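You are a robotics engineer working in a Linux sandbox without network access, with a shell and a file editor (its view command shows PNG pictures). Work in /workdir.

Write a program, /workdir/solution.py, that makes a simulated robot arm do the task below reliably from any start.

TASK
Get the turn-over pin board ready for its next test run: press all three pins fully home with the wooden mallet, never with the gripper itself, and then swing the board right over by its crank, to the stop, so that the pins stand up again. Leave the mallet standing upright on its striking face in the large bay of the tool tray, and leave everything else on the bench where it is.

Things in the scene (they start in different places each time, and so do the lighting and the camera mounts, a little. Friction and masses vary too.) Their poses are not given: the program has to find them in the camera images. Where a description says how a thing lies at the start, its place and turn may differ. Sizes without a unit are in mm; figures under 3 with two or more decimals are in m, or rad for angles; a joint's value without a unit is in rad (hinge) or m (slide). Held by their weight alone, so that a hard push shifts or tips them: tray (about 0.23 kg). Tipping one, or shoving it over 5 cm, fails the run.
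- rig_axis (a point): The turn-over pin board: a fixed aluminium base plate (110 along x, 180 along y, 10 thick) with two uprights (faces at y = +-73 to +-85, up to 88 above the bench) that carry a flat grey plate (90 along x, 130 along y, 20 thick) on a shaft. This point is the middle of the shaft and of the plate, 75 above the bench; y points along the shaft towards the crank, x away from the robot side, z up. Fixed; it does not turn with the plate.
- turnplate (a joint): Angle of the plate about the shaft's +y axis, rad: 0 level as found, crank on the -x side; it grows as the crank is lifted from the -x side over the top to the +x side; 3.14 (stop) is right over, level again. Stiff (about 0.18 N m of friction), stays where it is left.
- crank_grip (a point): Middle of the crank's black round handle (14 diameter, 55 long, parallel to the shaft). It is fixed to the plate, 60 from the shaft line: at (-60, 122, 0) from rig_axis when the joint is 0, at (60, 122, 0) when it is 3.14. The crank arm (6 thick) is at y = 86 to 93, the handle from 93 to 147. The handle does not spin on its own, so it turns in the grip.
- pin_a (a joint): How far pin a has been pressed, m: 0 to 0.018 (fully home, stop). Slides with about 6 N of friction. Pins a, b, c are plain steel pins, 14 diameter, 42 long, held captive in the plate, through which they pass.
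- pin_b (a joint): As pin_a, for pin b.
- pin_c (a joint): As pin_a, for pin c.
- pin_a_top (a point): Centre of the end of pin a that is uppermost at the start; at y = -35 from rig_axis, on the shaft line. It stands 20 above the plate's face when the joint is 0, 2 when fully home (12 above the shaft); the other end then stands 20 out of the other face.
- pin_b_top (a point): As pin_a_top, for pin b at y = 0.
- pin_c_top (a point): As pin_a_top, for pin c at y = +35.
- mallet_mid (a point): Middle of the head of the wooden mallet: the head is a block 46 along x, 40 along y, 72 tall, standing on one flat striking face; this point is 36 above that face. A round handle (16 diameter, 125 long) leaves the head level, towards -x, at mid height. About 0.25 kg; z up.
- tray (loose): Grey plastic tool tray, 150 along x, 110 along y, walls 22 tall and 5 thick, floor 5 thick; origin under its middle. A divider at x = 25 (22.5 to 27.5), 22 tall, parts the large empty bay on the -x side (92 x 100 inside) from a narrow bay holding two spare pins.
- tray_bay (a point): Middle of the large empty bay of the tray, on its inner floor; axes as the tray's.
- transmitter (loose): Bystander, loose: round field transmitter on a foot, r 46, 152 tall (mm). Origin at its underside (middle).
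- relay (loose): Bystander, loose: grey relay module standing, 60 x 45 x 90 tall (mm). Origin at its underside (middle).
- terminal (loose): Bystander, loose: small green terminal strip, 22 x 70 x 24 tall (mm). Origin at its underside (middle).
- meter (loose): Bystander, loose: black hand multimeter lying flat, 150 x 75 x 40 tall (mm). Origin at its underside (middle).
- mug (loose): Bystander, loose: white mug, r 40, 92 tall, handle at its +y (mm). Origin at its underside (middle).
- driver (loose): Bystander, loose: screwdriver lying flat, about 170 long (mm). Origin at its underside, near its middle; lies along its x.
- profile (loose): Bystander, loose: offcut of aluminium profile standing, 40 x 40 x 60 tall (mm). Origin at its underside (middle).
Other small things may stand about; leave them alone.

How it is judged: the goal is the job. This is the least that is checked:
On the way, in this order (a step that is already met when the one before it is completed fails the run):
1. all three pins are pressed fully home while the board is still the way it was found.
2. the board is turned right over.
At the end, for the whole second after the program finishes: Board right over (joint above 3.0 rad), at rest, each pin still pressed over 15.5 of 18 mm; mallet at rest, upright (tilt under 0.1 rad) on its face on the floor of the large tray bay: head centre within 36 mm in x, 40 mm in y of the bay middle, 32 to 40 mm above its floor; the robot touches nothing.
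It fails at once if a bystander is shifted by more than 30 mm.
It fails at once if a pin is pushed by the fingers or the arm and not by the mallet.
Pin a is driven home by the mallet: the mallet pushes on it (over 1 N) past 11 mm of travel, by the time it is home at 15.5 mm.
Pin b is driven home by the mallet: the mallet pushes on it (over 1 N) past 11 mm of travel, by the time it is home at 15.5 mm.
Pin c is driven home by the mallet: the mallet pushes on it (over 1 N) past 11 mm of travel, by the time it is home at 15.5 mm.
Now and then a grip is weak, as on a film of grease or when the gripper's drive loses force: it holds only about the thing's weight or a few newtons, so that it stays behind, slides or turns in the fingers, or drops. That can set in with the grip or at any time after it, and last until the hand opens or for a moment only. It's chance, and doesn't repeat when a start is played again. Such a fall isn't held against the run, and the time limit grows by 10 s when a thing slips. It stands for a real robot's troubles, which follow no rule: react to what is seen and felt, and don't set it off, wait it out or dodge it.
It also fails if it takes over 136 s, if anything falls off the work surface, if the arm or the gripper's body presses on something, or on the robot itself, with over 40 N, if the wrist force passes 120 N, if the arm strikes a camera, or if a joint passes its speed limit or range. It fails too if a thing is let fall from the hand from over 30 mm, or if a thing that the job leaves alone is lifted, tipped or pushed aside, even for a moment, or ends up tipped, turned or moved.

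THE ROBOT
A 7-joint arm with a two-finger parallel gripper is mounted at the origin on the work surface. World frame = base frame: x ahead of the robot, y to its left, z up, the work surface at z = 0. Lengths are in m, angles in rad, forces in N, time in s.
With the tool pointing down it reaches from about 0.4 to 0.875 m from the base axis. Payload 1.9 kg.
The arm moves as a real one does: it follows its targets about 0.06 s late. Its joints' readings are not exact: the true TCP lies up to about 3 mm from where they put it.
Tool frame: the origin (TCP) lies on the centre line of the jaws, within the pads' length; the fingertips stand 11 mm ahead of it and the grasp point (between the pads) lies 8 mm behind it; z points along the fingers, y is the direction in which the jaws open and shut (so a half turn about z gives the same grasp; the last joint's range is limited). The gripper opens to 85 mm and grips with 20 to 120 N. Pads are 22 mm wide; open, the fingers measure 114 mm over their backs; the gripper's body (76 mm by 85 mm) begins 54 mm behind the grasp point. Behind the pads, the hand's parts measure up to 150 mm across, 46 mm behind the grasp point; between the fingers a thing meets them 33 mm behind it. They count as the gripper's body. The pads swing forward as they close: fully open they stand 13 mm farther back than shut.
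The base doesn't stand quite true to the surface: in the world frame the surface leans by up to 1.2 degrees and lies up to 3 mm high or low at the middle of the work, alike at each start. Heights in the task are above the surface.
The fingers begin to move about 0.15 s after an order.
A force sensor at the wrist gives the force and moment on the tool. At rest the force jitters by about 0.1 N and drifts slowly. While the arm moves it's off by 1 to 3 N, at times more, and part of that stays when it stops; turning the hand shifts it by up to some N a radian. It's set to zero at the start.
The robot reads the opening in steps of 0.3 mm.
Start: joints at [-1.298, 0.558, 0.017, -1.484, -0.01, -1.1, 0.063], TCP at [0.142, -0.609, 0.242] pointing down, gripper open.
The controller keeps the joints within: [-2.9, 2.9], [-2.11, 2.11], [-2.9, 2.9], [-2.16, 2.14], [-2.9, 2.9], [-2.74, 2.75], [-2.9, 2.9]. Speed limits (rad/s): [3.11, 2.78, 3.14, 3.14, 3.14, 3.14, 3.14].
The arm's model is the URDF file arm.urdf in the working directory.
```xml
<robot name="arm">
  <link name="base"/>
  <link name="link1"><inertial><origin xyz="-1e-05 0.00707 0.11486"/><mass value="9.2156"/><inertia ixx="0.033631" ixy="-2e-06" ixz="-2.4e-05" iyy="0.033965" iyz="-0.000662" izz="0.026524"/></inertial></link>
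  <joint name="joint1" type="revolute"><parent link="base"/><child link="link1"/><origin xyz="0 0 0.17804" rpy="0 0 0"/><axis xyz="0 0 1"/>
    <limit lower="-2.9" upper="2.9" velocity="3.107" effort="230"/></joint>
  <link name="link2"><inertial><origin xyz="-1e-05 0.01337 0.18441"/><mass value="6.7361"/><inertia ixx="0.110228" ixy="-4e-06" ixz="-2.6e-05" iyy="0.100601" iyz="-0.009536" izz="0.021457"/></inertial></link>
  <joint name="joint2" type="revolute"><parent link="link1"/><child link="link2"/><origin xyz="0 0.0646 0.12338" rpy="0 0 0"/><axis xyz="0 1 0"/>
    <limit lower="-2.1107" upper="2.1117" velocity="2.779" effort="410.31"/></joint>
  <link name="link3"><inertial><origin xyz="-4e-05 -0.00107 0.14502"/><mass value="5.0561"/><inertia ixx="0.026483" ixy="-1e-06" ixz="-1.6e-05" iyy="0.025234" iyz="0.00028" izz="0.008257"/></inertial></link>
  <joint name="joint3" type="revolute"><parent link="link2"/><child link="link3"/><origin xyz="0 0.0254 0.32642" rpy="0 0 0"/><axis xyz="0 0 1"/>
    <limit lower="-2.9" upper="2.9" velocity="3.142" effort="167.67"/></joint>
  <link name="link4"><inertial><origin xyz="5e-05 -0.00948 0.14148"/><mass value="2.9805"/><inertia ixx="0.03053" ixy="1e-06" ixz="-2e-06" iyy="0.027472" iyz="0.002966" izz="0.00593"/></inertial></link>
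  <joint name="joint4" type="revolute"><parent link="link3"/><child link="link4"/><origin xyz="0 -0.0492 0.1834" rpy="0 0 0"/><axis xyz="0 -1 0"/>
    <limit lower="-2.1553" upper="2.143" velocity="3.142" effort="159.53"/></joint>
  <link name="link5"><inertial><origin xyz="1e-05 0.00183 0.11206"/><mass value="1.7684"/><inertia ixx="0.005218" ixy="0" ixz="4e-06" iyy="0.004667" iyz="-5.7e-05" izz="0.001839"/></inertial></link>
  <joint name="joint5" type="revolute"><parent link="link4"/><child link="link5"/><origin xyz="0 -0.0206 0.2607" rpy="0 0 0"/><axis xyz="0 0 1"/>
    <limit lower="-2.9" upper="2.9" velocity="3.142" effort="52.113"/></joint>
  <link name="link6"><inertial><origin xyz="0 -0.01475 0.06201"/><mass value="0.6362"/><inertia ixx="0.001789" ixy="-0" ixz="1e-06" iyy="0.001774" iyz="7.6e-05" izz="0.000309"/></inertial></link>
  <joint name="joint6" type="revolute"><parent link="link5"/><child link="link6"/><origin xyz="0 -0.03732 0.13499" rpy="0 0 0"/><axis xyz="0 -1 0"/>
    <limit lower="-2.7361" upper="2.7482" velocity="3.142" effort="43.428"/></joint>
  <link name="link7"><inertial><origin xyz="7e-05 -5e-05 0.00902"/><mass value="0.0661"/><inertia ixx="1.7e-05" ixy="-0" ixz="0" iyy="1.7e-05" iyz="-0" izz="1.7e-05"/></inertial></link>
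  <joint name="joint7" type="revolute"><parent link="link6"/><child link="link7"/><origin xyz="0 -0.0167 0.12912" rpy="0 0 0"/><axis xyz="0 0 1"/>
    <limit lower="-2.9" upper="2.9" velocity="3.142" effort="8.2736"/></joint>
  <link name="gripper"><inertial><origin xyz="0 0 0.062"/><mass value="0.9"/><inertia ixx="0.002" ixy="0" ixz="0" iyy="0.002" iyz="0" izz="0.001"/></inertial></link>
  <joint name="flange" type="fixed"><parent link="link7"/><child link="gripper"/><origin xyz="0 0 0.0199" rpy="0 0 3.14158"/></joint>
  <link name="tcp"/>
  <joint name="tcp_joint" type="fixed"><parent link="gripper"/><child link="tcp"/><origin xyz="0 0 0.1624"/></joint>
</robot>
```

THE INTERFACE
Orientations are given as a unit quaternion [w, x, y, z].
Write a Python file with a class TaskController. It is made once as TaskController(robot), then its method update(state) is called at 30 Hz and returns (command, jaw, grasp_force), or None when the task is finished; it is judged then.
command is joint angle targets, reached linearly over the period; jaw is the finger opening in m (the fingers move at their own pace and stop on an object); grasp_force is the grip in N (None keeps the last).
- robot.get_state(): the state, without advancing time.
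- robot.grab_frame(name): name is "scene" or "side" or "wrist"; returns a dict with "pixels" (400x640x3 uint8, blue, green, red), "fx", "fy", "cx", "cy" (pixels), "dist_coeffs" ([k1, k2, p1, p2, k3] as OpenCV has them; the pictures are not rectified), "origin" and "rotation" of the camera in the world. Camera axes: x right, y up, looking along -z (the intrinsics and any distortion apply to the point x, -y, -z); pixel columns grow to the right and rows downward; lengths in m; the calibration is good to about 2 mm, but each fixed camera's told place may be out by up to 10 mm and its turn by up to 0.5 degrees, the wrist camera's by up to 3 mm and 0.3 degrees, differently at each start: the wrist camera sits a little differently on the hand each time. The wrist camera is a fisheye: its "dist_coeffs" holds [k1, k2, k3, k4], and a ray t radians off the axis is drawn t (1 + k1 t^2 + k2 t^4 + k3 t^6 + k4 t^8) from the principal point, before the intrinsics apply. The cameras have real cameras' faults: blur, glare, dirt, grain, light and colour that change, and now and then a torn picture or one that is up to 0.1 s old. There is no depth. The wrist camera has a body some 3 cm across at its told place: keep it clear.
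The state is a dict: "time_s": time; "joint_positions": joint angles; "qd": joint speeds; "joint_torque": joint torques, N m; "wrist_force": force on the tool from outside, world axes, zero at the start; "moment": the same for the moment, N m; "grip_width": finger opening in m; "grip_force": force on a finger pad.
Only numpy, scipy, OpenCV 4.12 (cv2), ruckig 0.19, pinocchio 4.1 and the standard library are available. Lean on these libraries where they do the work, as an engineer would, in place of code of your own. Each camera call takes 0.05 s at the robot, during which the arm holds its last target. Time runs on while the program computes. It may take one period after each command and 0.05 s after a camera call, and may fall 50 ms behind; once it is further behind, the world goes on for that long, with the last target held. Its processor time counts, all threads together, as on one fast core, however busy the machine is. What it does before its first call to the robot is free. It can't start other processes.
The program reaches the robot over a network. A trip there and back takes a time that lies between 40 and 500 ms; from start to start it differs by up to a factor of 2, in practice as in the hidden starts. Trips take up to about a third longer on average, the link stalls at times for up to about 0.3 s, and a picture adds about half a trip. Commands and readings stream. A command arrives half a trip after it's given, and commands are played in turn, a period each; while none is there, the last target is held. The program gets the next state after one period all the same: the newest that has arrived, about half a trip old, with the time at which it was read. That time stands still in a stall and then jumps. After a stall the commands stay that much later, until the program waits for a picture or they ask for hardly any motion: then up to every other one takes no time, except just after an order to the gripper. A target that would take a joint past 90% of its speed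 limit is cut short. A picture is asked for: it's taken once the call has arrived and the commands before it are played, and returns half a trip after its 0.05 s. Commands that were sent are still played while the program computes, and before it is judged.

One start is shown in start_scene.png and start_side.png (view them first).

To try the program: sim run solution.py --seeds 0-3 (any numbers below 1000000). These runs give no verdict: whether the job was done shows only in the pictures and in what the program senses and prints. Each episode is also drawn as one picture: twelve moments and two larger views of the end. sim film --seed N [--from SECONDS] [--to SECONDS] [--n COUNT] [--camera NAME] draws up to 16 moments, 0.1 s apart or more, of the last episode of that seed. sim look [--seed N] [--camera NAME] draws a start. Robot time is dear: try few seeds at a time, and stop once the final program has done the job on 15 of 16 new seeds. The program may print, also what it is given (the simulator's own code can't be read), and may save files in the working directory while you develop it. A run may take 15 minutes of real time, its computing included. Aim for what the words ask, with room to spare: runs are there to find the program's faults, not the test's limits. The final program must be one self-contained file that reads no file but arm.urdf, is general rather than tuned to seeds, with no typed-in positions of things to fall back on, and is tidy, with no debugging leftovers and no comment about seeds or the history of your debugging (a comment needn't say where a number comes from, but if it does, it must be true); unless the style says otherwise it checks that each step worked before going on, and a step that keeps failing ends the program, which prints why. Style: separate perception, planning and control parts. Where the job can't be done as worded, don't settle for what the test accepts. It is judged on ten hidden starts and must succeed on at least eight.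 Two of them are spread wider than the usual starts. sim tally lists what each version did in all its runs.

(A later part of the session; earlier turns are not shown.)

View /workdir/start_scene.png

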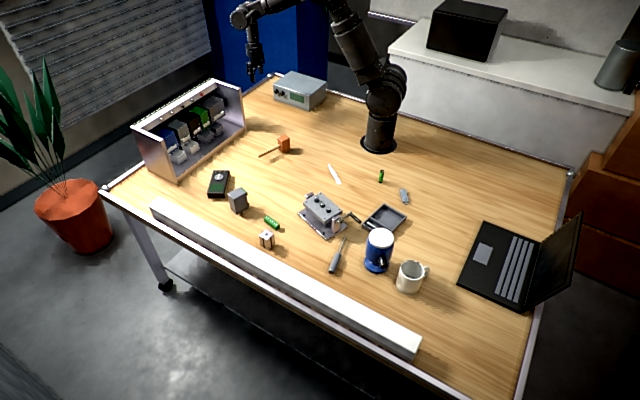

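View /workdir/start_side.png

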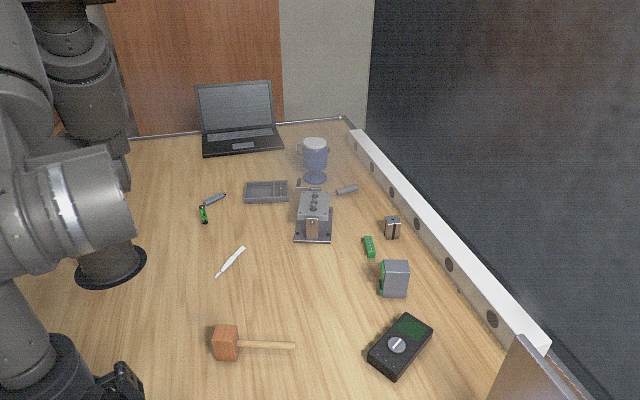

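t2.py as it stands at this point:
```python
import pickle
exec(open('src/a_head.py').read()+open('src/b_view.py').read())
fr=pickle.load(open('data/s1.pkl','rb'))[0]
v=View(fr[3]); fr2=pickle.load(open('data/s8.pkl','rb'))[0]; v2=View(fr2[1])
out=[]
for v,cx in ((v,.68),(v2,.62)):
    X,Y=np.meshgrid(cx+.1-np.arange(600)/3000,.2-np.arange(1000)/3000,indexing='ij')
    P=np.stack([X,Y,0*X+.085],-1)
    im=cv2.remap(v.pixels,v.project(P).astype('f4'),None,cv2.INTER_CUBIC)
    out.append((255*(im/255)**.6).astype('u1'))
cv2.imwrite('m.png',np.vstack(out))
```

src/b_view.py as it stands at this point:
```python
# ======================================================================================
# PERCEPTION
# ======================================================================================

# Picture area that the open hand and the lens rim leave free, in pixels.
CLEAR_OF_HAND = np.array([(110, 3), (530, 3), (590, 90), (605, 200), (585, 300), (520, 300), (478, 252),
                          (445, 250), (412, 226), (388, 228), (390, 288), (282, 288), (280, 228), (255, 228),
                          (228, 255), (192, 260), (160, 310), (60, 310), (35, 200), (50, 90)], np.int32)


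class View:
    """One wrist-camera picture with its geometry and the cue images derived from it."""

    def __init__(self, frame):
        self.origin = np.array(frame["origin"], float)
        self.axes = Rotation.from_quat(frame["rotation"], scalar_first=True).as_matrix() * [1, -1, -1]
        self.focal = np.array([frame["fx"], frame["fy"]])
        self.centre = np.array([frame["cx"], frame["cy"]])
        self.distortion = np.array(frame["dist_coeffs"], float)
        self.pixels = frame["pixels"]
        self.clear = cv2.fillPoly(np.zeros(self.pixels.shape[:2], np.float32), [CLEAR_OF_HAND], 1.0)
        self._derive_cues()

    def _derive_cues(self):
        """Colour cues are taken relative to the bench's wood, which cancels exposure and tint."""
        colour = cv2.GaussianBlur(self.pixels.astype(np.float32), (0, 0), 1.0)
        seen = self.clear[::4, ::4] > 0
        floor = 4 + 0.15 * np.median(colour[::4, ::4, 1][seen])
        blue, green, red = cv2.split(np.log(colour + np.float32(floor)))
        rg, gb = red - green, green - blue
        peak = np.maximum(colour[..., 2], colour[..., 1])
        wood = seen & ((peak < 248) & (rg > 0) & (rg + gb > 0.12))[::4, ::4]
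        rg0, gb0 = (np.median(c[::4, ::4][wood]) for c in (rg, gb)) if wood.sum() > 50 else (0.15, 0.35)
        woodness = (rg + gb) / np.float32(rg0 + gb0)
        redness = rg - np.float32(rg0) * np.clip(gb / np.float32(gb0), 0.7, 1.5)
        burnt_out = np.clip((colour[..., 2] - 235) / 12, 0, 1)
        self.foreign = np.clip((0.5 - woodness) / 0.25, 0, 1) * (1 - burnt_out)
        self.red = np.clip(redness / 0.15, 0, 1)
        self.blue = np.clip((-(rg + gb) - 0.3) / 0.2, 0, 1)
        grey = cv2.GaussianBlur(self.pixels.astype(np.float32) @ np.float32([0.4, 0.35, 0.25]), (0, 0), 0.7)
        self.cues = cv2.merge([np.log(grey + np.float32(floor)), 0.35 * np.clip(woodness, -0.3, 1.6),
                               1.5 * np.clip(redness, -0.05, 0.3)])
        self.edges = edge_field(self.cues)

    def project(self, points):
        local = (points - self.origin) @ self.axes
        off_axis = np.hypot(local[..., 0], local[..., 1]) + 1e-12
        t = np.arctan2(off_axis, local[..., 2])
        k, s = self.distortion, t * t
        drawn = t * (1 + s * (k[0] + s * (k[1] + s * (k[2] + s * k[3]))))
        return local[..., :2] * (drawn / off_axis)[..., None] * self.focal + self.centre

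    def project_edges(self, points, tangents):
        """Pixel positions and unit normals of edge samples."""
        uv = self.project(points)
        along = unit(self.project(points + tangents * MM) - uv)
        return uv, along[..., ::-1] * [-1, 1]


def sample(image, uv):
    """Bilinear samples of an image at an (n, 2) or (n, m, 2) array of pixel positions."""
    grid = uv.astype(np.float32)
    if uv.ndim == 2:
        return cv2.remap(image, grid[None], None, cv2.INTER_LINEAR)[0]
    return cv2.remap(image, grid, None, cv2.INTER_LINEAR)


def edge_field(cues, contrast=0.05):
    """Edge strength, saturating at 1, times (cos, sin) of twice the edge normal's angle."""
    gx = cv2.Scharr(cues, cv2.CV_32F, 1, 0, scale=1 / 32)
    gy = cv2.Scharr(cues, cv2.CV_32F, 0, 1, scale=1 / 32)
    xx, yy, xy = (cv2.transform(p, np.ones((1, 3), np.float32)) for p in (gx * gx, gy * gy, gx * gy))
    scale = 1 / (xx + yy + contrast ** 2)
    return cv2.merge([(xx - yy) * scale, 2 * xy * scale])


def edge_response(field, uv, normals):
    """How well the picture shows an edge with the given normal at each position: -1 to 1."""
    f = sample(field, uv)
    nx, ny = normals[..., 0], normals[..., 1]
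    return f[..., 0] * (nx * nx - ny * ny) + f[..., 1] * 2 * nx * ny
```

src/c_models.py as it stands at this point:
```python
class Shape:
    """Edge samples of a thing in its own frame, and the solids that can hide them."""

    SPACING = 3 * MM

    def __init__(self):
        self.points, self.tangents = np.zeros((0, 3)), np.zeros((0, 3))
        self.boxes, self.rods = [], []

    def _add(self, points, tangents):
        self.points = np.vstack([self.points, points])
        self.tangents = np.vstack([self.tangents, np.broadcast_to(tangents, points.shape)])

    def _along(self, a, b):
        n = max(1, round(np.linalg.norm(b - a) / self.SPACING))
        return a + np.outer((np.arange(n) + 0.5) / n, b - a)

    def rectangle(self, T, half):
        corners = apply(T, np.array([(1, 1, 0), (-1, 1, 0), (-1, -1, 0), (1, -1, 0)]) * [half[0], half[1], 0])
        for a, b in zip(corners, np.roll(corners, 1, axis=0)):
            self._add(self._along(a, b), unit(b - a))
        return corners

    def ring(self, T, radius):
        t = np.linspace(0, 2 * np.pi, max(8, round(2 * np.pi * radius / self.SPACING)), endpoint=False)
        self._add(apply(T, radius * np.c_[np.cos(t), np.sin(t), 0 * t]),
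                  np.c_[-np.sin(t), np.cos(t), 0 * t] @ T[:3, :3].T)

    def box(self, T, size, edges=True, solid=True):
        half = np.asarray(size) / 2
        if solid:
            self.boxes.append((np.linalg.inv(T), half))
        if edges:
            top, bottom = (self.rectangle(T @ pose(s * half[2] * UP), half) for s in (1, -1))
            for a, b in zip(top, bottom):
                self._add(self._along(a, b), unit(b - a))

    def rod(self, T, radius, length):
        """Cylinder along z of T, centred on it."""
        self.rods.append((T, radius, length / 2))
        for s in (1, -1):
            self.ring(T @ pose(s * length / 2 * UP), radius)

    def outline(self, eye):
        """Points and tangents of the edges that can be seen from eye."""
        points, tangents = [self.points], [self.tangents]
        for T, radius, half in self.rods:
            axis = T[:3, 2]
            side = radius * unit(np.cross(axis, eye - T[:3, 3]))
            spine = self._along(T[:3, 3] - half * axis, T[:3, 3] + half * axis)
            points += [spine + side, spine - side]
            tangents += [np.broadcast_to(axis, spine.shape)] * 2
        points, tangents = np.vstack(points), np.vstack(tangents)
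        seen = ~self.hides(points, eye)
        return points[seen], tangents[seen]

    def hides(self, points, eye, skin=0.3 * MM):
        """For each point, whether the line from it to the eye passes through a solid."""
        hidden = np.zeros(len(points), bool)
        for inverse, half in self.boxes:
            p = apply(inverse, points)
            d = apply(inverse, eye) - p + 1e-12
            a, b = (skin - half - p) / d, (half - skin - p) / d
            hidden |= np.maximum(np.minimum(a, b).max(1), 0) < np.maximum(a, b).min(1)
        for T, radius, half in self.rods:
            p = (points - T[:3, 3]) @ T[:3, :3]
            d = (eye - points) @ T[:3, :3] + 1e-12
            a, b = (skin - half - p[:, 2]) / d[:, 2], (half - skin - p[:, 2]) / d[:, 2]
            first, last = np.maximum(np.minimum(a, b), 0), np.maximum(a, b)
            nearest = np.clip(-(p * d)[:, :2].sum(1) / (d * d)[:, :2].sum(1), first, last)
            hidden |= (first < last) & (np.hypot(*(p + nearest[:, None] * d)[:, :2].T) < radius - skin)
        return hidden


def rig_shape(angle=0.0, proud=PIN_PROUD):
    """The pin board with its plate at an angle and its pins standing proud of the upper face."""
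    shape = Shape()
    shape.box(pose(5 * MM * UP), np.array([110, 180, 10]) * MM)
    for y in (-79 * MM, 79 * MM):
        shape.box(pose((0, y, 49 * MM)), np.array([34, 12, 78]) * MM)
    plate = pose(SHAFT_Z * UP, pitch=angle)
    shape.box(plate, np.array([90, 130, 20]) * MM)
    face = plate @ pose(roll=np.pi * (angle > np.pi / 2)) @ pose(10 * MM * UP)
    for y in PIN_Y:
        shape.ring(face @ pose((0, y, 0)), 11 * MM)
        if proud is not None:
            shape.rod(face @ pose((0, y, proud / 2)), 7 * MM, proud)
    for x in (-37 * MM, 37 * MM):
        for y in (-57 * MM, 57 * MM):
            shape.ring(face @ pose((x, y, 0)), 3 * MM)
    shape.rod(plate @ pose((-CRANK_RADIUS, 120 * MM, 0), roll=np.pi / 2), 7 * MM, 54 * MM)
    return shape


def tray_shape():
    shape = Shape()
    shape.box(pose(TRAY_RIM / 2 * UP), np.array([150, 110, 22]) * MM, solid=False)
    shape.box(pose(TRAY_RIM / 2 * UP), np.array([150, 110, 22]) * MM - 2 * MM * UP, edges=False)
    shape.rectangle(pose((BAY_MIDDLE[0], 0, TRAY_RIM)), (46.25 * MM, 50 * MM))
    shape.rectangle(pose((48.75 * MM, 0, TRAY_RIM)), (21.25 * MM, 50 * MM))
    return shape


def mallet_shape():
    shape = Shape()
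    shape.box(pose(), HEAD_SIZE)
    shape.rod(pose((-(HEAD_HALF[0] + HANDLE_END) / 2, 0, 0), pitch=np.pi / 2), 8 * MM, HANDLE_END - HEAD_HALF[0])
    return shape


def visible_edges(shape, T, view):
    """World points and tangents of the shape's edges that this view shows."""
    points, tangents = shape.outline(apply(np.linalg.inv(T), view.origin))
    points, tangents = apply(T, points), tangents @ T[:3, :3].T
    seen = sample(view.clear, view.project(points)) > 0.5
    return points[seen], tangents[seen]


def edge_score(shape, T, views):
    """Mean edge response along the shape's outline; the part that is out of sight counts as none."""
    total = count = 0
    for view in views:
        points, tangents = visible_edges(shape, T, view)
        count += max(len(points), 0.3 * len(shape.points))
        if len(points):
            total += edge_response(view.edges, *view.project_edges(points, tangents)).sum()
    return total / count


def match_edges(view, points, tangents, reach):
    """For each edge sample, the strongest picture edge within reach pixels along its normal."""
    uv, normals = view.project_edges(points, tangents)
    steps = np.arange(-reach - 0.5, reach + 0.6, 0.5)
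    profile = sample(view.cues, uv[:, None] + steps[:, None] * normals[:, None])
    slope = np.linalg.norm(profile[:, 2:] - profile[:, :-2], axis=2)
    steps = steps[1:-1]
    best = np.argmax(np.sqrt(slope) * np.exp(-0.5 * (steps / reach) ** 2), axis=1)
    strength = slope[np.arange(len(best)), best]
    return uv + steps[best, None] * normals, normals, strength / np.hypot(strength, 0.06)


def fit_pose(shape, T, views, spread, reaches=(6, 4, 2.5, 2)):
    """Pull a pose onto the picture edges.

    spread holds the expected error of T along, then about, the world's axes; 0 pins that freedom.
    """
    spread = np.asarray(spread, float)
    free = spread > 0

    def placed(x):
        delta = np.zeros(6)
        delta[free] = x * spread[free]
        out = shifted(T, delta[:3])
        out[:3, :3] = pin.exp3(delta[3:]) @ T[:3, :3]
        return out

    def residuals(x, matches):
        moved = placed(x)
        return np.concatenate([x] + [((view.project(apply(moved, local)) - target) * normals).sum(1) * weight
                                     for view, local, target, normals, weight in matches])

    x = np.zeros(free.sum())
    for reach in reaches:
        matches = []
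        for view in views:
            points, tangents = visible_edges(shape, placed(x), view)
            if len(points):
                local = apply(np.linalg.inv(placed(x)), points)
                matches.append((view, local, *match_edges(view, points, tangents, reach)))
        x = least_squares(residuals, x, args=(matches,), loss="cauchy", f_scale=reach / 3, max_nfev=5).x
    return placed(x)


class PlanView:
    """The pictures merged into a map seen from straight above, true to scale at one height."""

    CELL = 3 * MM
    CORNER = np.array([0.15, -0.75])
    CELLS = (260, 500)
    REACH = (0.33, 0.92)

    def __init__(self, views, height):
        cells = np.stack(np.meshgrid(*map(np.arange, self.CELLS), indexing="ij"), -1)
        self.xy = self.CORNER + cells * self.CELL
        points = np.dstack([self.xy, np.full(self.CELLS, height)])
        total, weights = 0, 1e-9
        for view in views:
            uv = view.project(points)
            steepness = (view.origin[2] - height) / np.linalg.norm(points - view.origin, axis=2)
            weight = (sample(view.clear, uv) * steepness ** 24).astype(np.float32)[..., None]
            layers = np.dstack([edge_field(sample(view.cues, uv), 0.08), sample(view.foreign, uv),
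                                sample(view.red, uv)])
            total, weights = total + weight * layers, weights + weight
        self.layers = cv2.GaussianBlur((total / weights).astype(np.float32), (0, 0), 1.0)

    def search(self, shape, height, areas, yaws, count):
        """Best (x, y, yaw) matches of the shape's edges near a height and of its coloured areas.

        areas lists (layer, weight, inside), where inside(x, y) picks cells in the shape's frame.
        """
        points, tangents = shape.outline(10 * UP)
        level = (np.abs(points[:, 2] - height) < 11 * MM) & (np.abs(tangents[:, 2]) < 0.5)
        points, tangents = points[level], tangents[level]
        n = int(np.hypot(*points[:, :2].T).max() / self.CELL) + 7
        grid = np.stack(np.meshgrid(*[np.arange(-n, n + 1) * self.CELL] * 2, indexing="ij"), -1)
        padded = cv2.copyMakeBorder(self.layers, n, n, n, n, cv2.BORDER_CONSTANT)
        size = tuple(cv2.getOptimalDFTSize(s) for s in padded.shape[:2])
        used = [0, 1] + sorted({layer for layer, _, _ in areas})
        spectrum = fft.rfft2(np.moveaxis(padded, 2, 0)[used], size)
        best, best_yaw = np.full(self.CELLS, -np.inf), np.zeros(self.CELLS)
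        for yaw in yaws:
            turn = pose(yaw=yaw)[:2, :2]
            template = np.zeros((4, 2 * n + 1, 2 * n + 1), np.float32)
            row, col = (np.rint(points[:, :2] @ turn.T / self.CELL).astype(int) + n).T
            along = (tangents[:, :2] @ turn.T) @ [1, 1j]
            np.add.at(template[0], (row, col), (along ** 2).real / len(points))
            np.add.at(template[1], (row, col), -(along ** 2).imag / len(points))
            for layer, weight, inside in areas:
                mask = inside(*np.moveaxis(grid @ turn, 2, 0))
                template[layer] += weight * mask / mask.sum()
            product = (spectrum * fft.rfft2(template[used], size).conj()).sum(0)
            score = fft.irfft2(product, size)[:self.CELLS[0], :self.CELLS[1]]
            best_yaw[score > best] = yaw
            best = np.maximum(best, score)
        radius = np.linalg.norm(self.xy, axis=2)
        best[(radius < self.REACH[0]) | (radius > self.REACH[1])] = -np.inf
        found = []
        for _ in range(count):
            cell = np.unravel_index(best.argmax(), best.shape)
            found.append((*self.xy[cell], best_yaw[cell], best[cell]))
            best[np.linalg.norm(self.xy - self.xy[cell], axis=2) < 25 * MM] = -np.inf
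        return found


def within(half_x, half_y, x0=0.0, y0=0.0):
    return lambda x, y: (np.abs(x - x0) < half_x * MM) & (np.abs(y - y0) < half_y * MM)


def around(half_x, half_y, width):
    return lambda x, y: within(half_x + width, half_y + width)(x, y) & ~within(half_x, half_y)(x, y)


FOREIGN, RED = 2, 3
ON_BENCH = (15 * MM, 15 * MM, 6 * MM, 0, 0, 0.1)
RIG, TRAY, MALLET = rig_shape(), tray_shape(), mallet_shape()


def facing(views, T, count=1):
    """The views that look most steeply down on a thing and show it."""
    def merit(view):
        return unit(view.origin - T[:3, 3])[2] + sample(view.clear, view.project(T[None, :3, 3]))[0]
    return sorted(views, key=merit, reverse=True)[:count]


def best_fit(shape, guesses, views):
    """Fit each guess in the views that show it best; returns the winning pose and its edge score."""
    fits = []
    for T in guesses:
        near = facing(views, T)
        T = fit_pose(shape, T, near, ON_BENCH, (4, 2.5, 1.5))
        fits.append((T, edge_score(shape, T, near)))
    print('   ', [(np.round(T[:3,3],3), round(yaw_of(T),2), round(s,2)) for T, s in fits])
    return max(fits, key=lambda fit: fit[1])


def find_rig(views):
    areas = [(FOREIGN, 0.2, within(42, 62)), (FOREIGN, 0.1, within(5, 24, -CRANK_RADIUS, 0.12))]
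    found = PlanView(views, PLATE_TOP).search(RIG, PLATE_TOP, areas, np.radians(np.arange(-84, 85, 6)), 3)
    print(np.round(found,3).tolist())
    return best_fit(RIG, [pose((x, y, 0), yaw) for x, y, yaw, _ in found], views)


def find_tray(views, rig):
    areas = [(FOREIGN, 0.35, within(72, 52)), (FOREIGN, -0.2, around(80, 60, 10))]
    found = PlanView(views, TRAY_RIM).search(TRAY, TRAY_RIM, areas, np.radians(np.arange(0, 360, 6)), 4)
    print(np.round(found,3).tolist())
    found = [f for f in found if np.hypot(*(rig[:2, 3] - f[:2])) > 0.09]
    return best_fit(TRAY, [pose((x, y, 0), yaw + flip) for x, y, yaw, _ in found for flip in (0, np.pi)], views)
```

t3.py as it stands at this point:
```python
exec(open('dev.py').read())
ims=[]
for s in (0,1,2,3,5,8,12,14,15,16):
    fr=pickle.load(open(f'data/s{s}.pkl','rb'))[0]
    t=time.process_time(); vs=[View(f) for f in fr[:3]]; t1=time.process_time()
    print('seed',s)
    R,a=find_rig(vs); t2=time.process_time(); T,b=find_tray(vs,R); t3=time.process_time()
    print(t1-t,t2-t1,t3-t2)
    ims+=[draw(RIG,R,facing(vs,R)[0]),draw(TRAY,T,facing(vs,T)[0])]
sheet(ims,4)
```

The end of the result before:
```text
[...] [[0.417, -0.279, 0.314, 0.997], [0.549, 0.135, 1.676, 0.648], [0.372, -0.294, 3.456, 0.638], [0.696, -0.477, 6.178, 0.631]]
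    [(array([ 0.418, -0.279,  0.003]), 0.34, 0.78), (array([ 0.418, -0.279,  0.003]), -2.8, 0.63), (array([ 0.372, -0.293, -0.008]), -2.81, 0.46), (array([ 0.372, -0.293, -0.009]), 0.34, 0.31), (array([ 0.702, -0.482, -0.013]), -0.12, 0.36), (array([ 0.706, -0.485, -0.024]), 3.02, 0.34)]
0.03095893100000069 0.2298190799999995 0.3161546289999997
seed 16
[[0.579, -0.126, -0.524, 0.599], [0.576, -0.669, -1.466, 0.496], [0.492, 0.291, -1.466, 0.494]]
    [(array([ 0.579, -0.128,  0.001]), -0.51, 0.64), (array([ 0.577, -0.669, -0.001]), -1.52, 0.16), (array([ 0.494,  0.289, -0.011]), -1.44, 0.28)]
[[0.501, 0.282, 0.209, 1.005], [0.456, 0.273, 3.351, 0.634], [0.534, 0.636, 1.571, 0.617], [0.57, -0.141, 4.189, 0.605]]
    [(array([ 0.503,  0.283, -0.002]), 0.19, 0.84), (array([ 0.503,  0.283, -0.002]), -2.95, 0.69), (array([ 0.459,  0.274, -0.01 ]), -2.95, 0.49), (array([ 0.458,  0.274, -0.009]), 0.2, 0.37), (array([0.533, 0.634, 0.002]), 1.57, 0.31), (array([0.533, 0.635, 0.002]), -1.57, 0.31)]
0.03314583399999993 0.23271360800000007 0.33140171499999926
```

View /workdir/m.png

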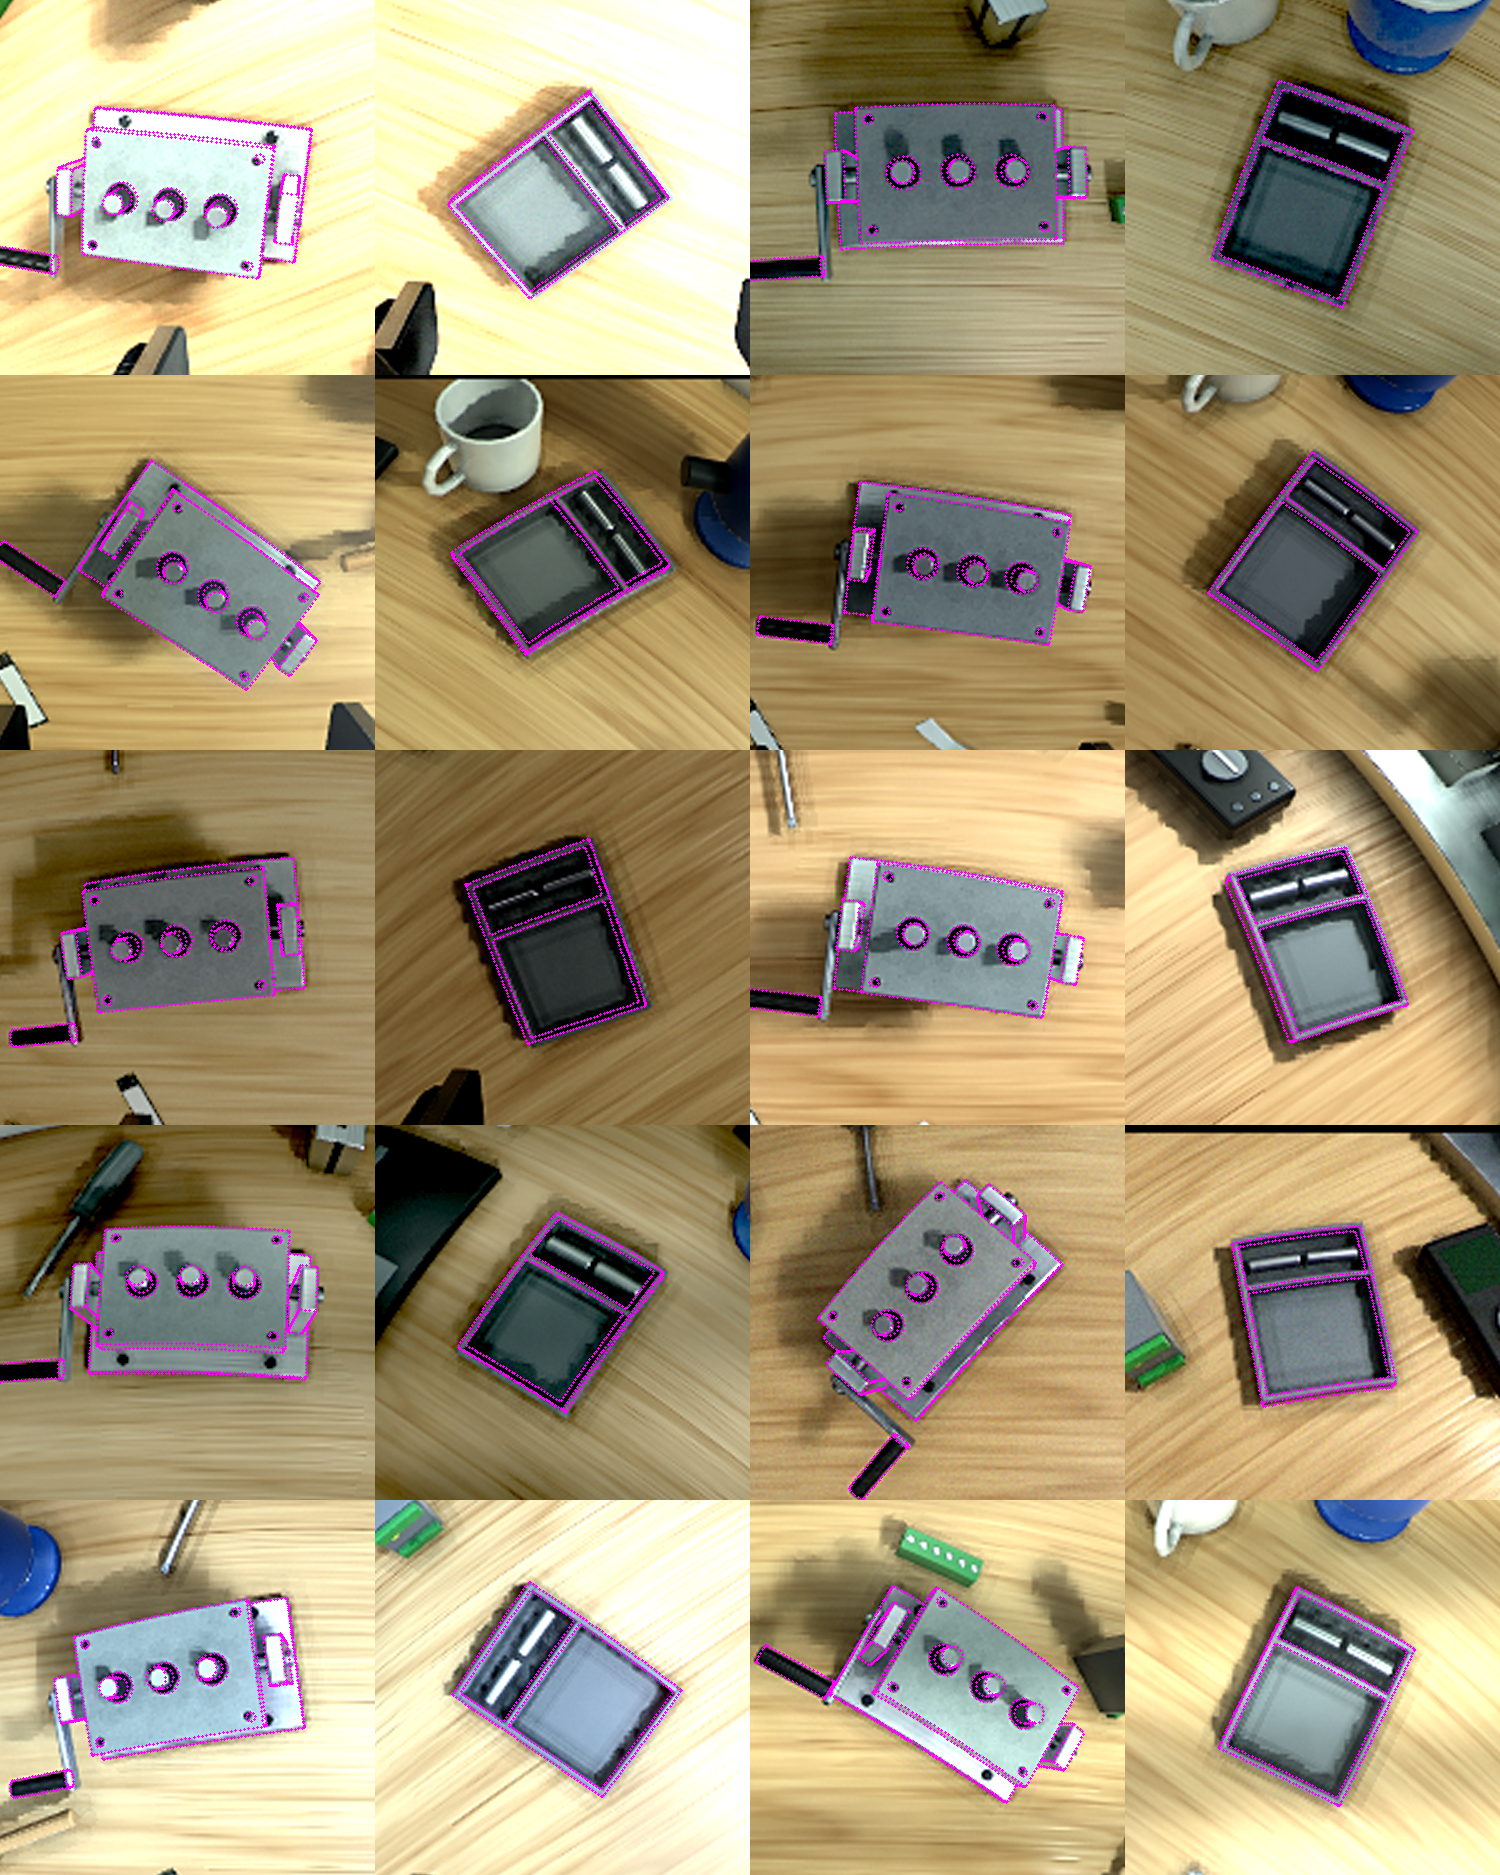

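```bash
cd /workdir; python3 - <<'E'
s=open('src/b_view.py').read()
s=s.replace('''        """Pixel positions and unit normals of edge samples."""
        uv = self.project(points)
        along = unit(self.project(points + tangents * MM) - uv)
        return uv, along[..., ::-1] * [-1, 1]
''','''        """Pixel positions and unit normals of edge samples, and how little each is foreshortened."""
        uv = self.project(points)
        along = self.project(points + tangents * MM) - uv
        length = np.linalg.norm(along, axis=-1)
        return uv, unit(along)[..., ::-1] * [-1, 1], length / length.max()
''')
open('src/b_view.py','w').write(s)
s=open('src/c_models.py').read()
s=s.replace('''        count += max(len(points), 0.3 * len(shape.points))
        if len(points):
            total += edge_response(view.edges, *view.project_edges(points, tangents)).sum()
    return total / count
''','''        if len(points):
            uv, normals, weights = view.project_edges(points, tangents)
            total += edge_response(view.edges, uv, normals) @ weights
            count += weights.sum()
    return total / max(count, 0.25 * len(shape.points) * len(views))
''').replace("; the part that is out of sight counts as none.",", marked down if little of it is in sight.")
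s=s.replace("    uv, normals = view.project_edges(points, tangents)\n    steps","    uv, normals, weights = view.project_edges(points, tangents)\n    steps")
s=s.replace("strength / np.hypot(strength, 0.06)","np.sqrt(weights) * strength / np.hypot(strength, 0.06)")
s=s.replace("np.concatenate([x] + [","np.concatenate([x] + [").replace("ON_BENCH = (15 * MM, 15 * MM, 6 * MM, 0, 0, 0.1)","ON_BENCH = (15 * MM, 15 * MM, 4 * MM, 0, 0, 0.1)")
s=s.replace('''        x = least_squares(residuals, x, args=(matches,), loss="cauchy", f_scale=reach / 3, max_nfev=5).x''','''        x = least_squares(residuals, x, args=(matches, reach / 3), max_nfev=5).x''')
a=s.index("    def residuals(x, matches):"); b=s.index("    x = np.zeros(free.sum())")
s=s[:a]+'''    def residuals(x, matches, scale):
        moved, out = placed(x), [x]
        for view, local, target, normals, weight in matches:
            miss = ((view.project(apply(moved, local)) - target) * normals).sum(1) / scale
            out.append(0.5 * weight * np.sign(miss) * np.sqrt(np.log1p(miss ** 2)))
        return np.concatenate(out)

'''+s[b:]
s=s.replace("    print(np.round(found,3).tolist())\n","")
s=s.replace("(FOREIGN, 0.1, within(5, 24, -CRANK_RADIUS, 0.12))]","(FOREIGN, 0.1, within(5, 24, -CRANK_RADIUS, 0.12)),\n             (FOREIGN, -0.15, around(80, 110, 12))]").replace("np.arange(-84, 85, 6)), 3)","np.arange(-84, 85, 6)), 4)")
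s=s.replace("        near = facing(views, T)\n","        near = facing(views, T, 2)\n")
s+='''

def head_redness(T, view):
    """How much redder the head's outline is inside than just outside."""
    corners = view.project(apply(T, np.array(list(np.ndindex(2, 2, 2))) * HEAD_SIZE - HEAD_HALF))
    hull = cv2.convexHull(corners.astype(np.float32))[:, 0]
    middle = hull.mean(0)
    rim = np.linspace(hull, np.roll(hull, 1, axis=0), 6, endpoint=False).reshape(-1, 2) - middle
    inside, outside = (sample(view.red, middle + np.multiply.outer(k, rim)).mean()
                       for k in ([0.3, 0.6, 0.85], [1.15, 1.3]))
    return inside - outside


def mallet_score(T, views):
    return edge_score(MALLET, T, views) + 0.4 * np.mean([head_redness(T, view) for view in views])


def red_spots(views, count):
    """Bench positions of the most head-like red patches."""
    plan = PlanView(views, 50 * MM)
    red = plan.layers[..., RED]
    blob = cv2.GaussianBlur(red, (0, 0), 4) - cv2.GaussianBlur(red, (0, 0), 14)
    return [plan.xy[cell] for cell in plan.peaks(blob, count, 35 * MM)]


def mallet_guesses(view, centre, rest, slack, count):
    """The best few headings and shifts, up to slack, for a mallet near centre that lies as rest."""
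    scale = view.focal[0] / np.linalg.norm(centre - view.origin)
    field = cv2.GaussianBlur(view.edges, (0, 0), 0.12 * slack * scale)
    steps = np.linspace(-slack, slack, 9)
    shifts = np.array([(x, y, 0) for x in steps for y in steps])
    pixel_shifts = view.project(centre + shifts) - view.project(centre)
    scored = []
    for yaw in np.radians(np.arange(0, 360, 5)):
        T = pose(centre, yaw) @ rest
        points, tangents = visible_edges(MALLET, T, view)
        if len(points) > 30:
            uv, normals, weights = view.project_edges(points, tangents)
            scores = edge_response(field, uv + pixel_shifts[:, None], normals) @ weights / weights.sum()
            scored.append((scores.max(), yaw, shifted(T, shifts[scores.argmax()])))
    picked = []
    for _, yaw, T in sorted(scored, key=lambda entry: -entry[0]):
        if all(abs(wrap(yaw - other)) > 0.3 for other, _ in picked):
            picked.append((yaw, T))
    return [T for _, T in picked[:count]]


def find_mallet(views):
    fits = []
    for xy in red_spots(views, 4):
        centre = np.r_[xy, HEAD_HALF[2]]
        near = facing(views, pose(centre), 2)
        for T in mallet_guesses(near[0], centre, pose(), 14 * MM, 3):
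            T = fit_pose(MALLET, T, near, ON_BENCH, (4, 2.5, 1.5))
            fits.append((T, mallet_score(T, near)))
    print('   ', [(np.round(T[:3,3],3).tolist(), round(yaw_of(T),2), round(s,2), round(edge_score(MALLET,T,facing(views,T,2)),2)) for T, s in sorted(fits,key=lambda f:-f[1])[:4]])
    return max(fits, key=lambda fit: fit[1])
'''
a=s.index("        radius = np.linalg.norm(self.xy, axis=2)"); b=s.index("def within(")
s=s[:a]+'''        return [(*self.xy[cell], best_yaw[cell]) for cell in self.peaks(best, count, 25 * MM)]

    def peaks(self, score, count, apart):
        """Cells of the highest scores within the arm's reach."""
        radius = np.linalg.norm(self.xy, axis=2)
        score = np.where((radius > self.REACH[0]) & (radius < self.REACH[1]), score, -np.inf)
        cells = []
        for _ in range(count):
            cells.append(np.unravel_index(score.argmax(), score.shape))
            score[np.linalg.norm(self.xy - self.xy[cells[-1]], axis=2) < apart] = -np.inf
        return cells


'''+s[b:]
s=s.replace("x, y, yaw, _ in found","x, y, yaw in found")
s=s.replace("[(np.round(T[:3,3],3), round(yaw_of(T),2), round(s,2)) for T, s in fits]","[(np.round(T[:3,3],3).tolist(), round(yaw_of(T),2), round(s,2)) for T, s in sorted(fits,key=lambda f:-f[1])[:3]]")
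open('src/c_models.py','w').write(s)
s=open('t3.py').read()
s=s.replace("    print(t1-t,t2-t1,t3-t2)","    M,c=find_mallet(vs); print(t1-t,t2-t1,t3-t2,time.process_time()-t3)").replace("[draw(RIG,R,facing(vs,R)[0]),draw(TRAY,T,facing(vs,T)[0])]","[draw(MALLET,M,v,55) for v in facing(vs,M,2)]")
open('t3.py','w').write(s)
E
OMP_NUM_THREADS=1 python3 t3.py
```

View /workdir/m.png

```text
seed 0
    [([0.475, -0.165, 0.003], -0.53, 0.54), ([0.423, 0.276, -0.006], 1.05, 0.17), ([0.532, 0.597, -0.002], 0.01, 0.07)]
    [([0.41, 0.266, 0.001], -0.5, 0.81), ([0.408, 0.267, 0.0], 2.64, 0.63), ([0.369, 0.289, 0.001], 2.64, 0.57)]
    [([0.285, -0.32, 0.032], 2.11, 0.65, 0.52), ([0.285, -0.32, 0.032], 2.11, 0.65, 0.52), ([0.286, -0.319, 0.032], -1.04, 0.52, 0.39), ([0.284, -0.319, 0.037], 0.47, 0.51, 0.39)]
0.08365382399999999 0.38200155500000005 0.46779730100000005 0.4427479699999999
seed 1
    [([0.625, -0.014, 0.003], 0.03, 0.67), ([0.625, -0.049, 0.001], 0.02, 0.28), ([0.532, 0.34, -0.002], -1.48, 0.22)]
    [([0.53, 0.339, 0.001], 0.04, 0.84), ([0.53, 0.339, 0.001], -3.11, 0.67), ([0.555, 0.342, -0.002], 0.02, 0.53)]
    [([0.293, -0.373, 0.033], -2.11, 0.56, 0.49), ([0.283, -0.381, 0.036], -2.12, 0.35, 0.31), ([0.341, -0.369, 0.032], -2.1, 0.33, 0.23), ([0.733, -0.458, 0.033], -0.2, 0.33, 0.19)]
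0.06812739299999993 0.3937845240000002 0.3615281699999997 0.40459620500000026
seed 2
    [([0.452, -0.038, 0.001], -0.6, 0.61), ([0.555, 0.375, -0.002], 1.25, 0.15), ([0.394, 0.572, 0.009], -1.47, 0.07)]
    [([0.576, 0.384, -0.001], -0.34, 0.78), ([0.576, 0.384, -0.001], 2.8, 0.64), ([0.531, 0.401, -0.002], 2.82, 0.47)]
    [([0.506, -0.292, 0.039], -1.3, 0.6, 0.47), ([0.506, -0.291, 0.039], 1.84, 0.5, 0.37), ([0.507, -0.292, 0.037], -2.99, 0.37, 0.26), ([0.152, 0.76, 0.028], -0.35, 0.19, 0.18)]
0.04153892999999975 0.3236857780000002 0.3980609979999996 0.4374531159999999
seed 3
    [([0.502, -0.047, 0.002], -0.13, 0.67), ([0.392, 0.585, 0.006], -1.51, 0.08), ([0.337, 0.597, -0.006], -0.07, 0.05)]
    [([0.515, 0.293, -0.001], 0.01, 0.81), ([0.515, 0.293, -0.0], -3.13, 0.65), ([0.468, 0.292, 0.001], -3.13, 0.55)]
    [([0.316, -0.368, 0.034], -1.97, 0.91, 0.63), ([0.316, -0.368, 0.034], -1.97, 0.91, 0.62), ([0.317, -0.368, 0.035], 1.21, 0.69, 0.4), ([0.317, -0.368, 0.035], 1.21, 0.68, 0.4)]
0.031500934000000314 0.3068999879999996 0.3543419100000005 0.4376391399999999
seed 5
    [([0.508, 0.075, -0.002], 0.09, 0.63), ([0.408, -0.242, -0.001], 1.31, 0.26), ([0.394, 0.586, 0.001], -1.51, 0.09)]
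    [([0.402, -0.231, -0.002], -0.31, 0.8), ([0.403, -0.231, -0.002], 2.83, 0.62), ([0.354, -0.216, -0.002], 2.86, 0.6)]
    [([0.456, 0.405, 0.03], 1.85, 0.92, 0.61), ([0.456, 0.405, 0.03], -1.31, 0.67, 0.37), ([0.452, 0.402, 0.035], 2.14, 0.55, 0.28), ([0.836, 0.412, 0.034], 1.59, 0.37, 0.32)]
0.033188411999999445 0.30914565399999994 0.3514783580000005 0.437047046
seed 8
    [([0.525, -0.044, 0.002], -0.13, 0.66), ([0.449, -0.447, -0.002], 1.29, 0.26), ([0.529, -0.014, -0.001], -0.12, 0.26)]
    [([0.453, -0.468, 0.002], -0.25, 0.79), ([0.453, -0.468, 0.002], 2.89, 0.66), ([0.426, -0.478, 0.006], -1.89, 0.53)]
    [([0.429, 0.341, 0.034], -1.84, 0.76, 0.49), ([0.429, 0.341, 0.034], 1.33, 0.57, 0.3), ([0.43, 0.34, 0.036], -1.54, 0.55, 0.3), ([0.788, -0.096, 0.037], -1.95, 0.2, 0.19)]
0.032263810999999976 0.3177924249999995 0.37499513100000037 0.42557140400000026
seed 12
    [([0.652, 0.035, 0.003], -0.04, 0.58), ([0.489, 0.425, 0.004], -1.49, 0.22), ([0.522, 0.593, 0.002], -0.01, 0.12)]
    [([0.505, 0.442, -0.001], 0.04, 0.85), ([0.504, 0.442, -0.001], -3.1, 0.7), ([0.527, 0.443, 0.0], 0.04, 0.55)]
    [([0.361, -0.326, 0.034], 1.96, 1.01, 0.68), ([0.363, -0.325, 0.036], -1.31, 0.69, 0.36), ([0.367, -0.324, 0.037], 1.62, 0.58, 0.28), ([0.417, -0.558, 0.027], 0.28, 0.43, 0.35)]
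0.032196349000000346 0.312194828 0.39202656799999946 0.4511845430000001
seed 14
    [([0.584, 0.073, 0.003], 0.81, 0.65), ([0.542, -0.39, -0.002], 1.13, 0.14), ([0.392, 0.584, 0.006], -1.51, 0.1)]
    [([0.557, -0.406, 0.001], -0.44, 0.78), ([0.557, -0.406, 0.001], 2.7, 0.64), ([0.528, -0.414, -0.002], -1.99, 0.51)]
    [([0.484, 0.346, 0.036], -1.39, 0.9, 0.57), ([0.484, 0.345, 0.037], 1.56, 0.62, 0.31), ([0.478, 0.346, 0.036], -1.71, 0.5, 0.23), ([0.436, -0.484, 0.035], -1.93, 0.22, 0.18)]
0.03251305500000079 0.30847342099999864 0.38655769000000006 0.4404332540000002
seed 15
    [([0.547, 0.114, 0.003], 0.13, 0.54), ([0.552, 0.083, -0.002], 0.13, 0.21), ([0.421, -0.283, -0.004], -1.26, 0.18)]
    [([0.416, -0.279, 0.0], 0.33, 0.81), ([0.416, -0.279, 0.0], -2.81, 0.66), ([0.372, -0.295, -0.001], -2.81, 0.55)]
    [([0.395, 0.357, 0.036], 1.85, 0.88, 0.55), ([0.395, 0.357, 0.036], -1.29, 0.73, 0.41), ([0.392, 0.356, 0.036], 2.12, 0.64, 0.34), ([0.352, -0.601, 0.027], 3.11, 0.34, 0.3)]
0.0347559430000004 0.3072320570000002 0.3578741409999999 0.43688297799999987
seed 16
    [([0.578, -0.126, 0.005], -0.51, 0.61), ([0.492, 0.29, -0.001], -1.45, 0.21), ([0.337, 0.598, -0.007], -0.08, 0.03)]
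    [([0.503, 0.283, 0.002], 0.19, 0.84), ([0.502, 0.283, 0.002], -2.95, 0.7), ([0.457, 0.274, 0.002], -2.95, 0.51)]
    [([0.331, -0.287, 0.039], 2.63, 1.04, 0.69), ([0.331, -0.287, 0.039], -0.54, 0.82, 0.47), ([0.331, -0.288, 0.041], -1.94, 0.56, 0.23), ([0.315, -0.281, 0.038], 2.66, 0.52, 0.33)]
0.03231987800000091 0.3058270289999996 0.3526806830000009 0.43826076199999875
```

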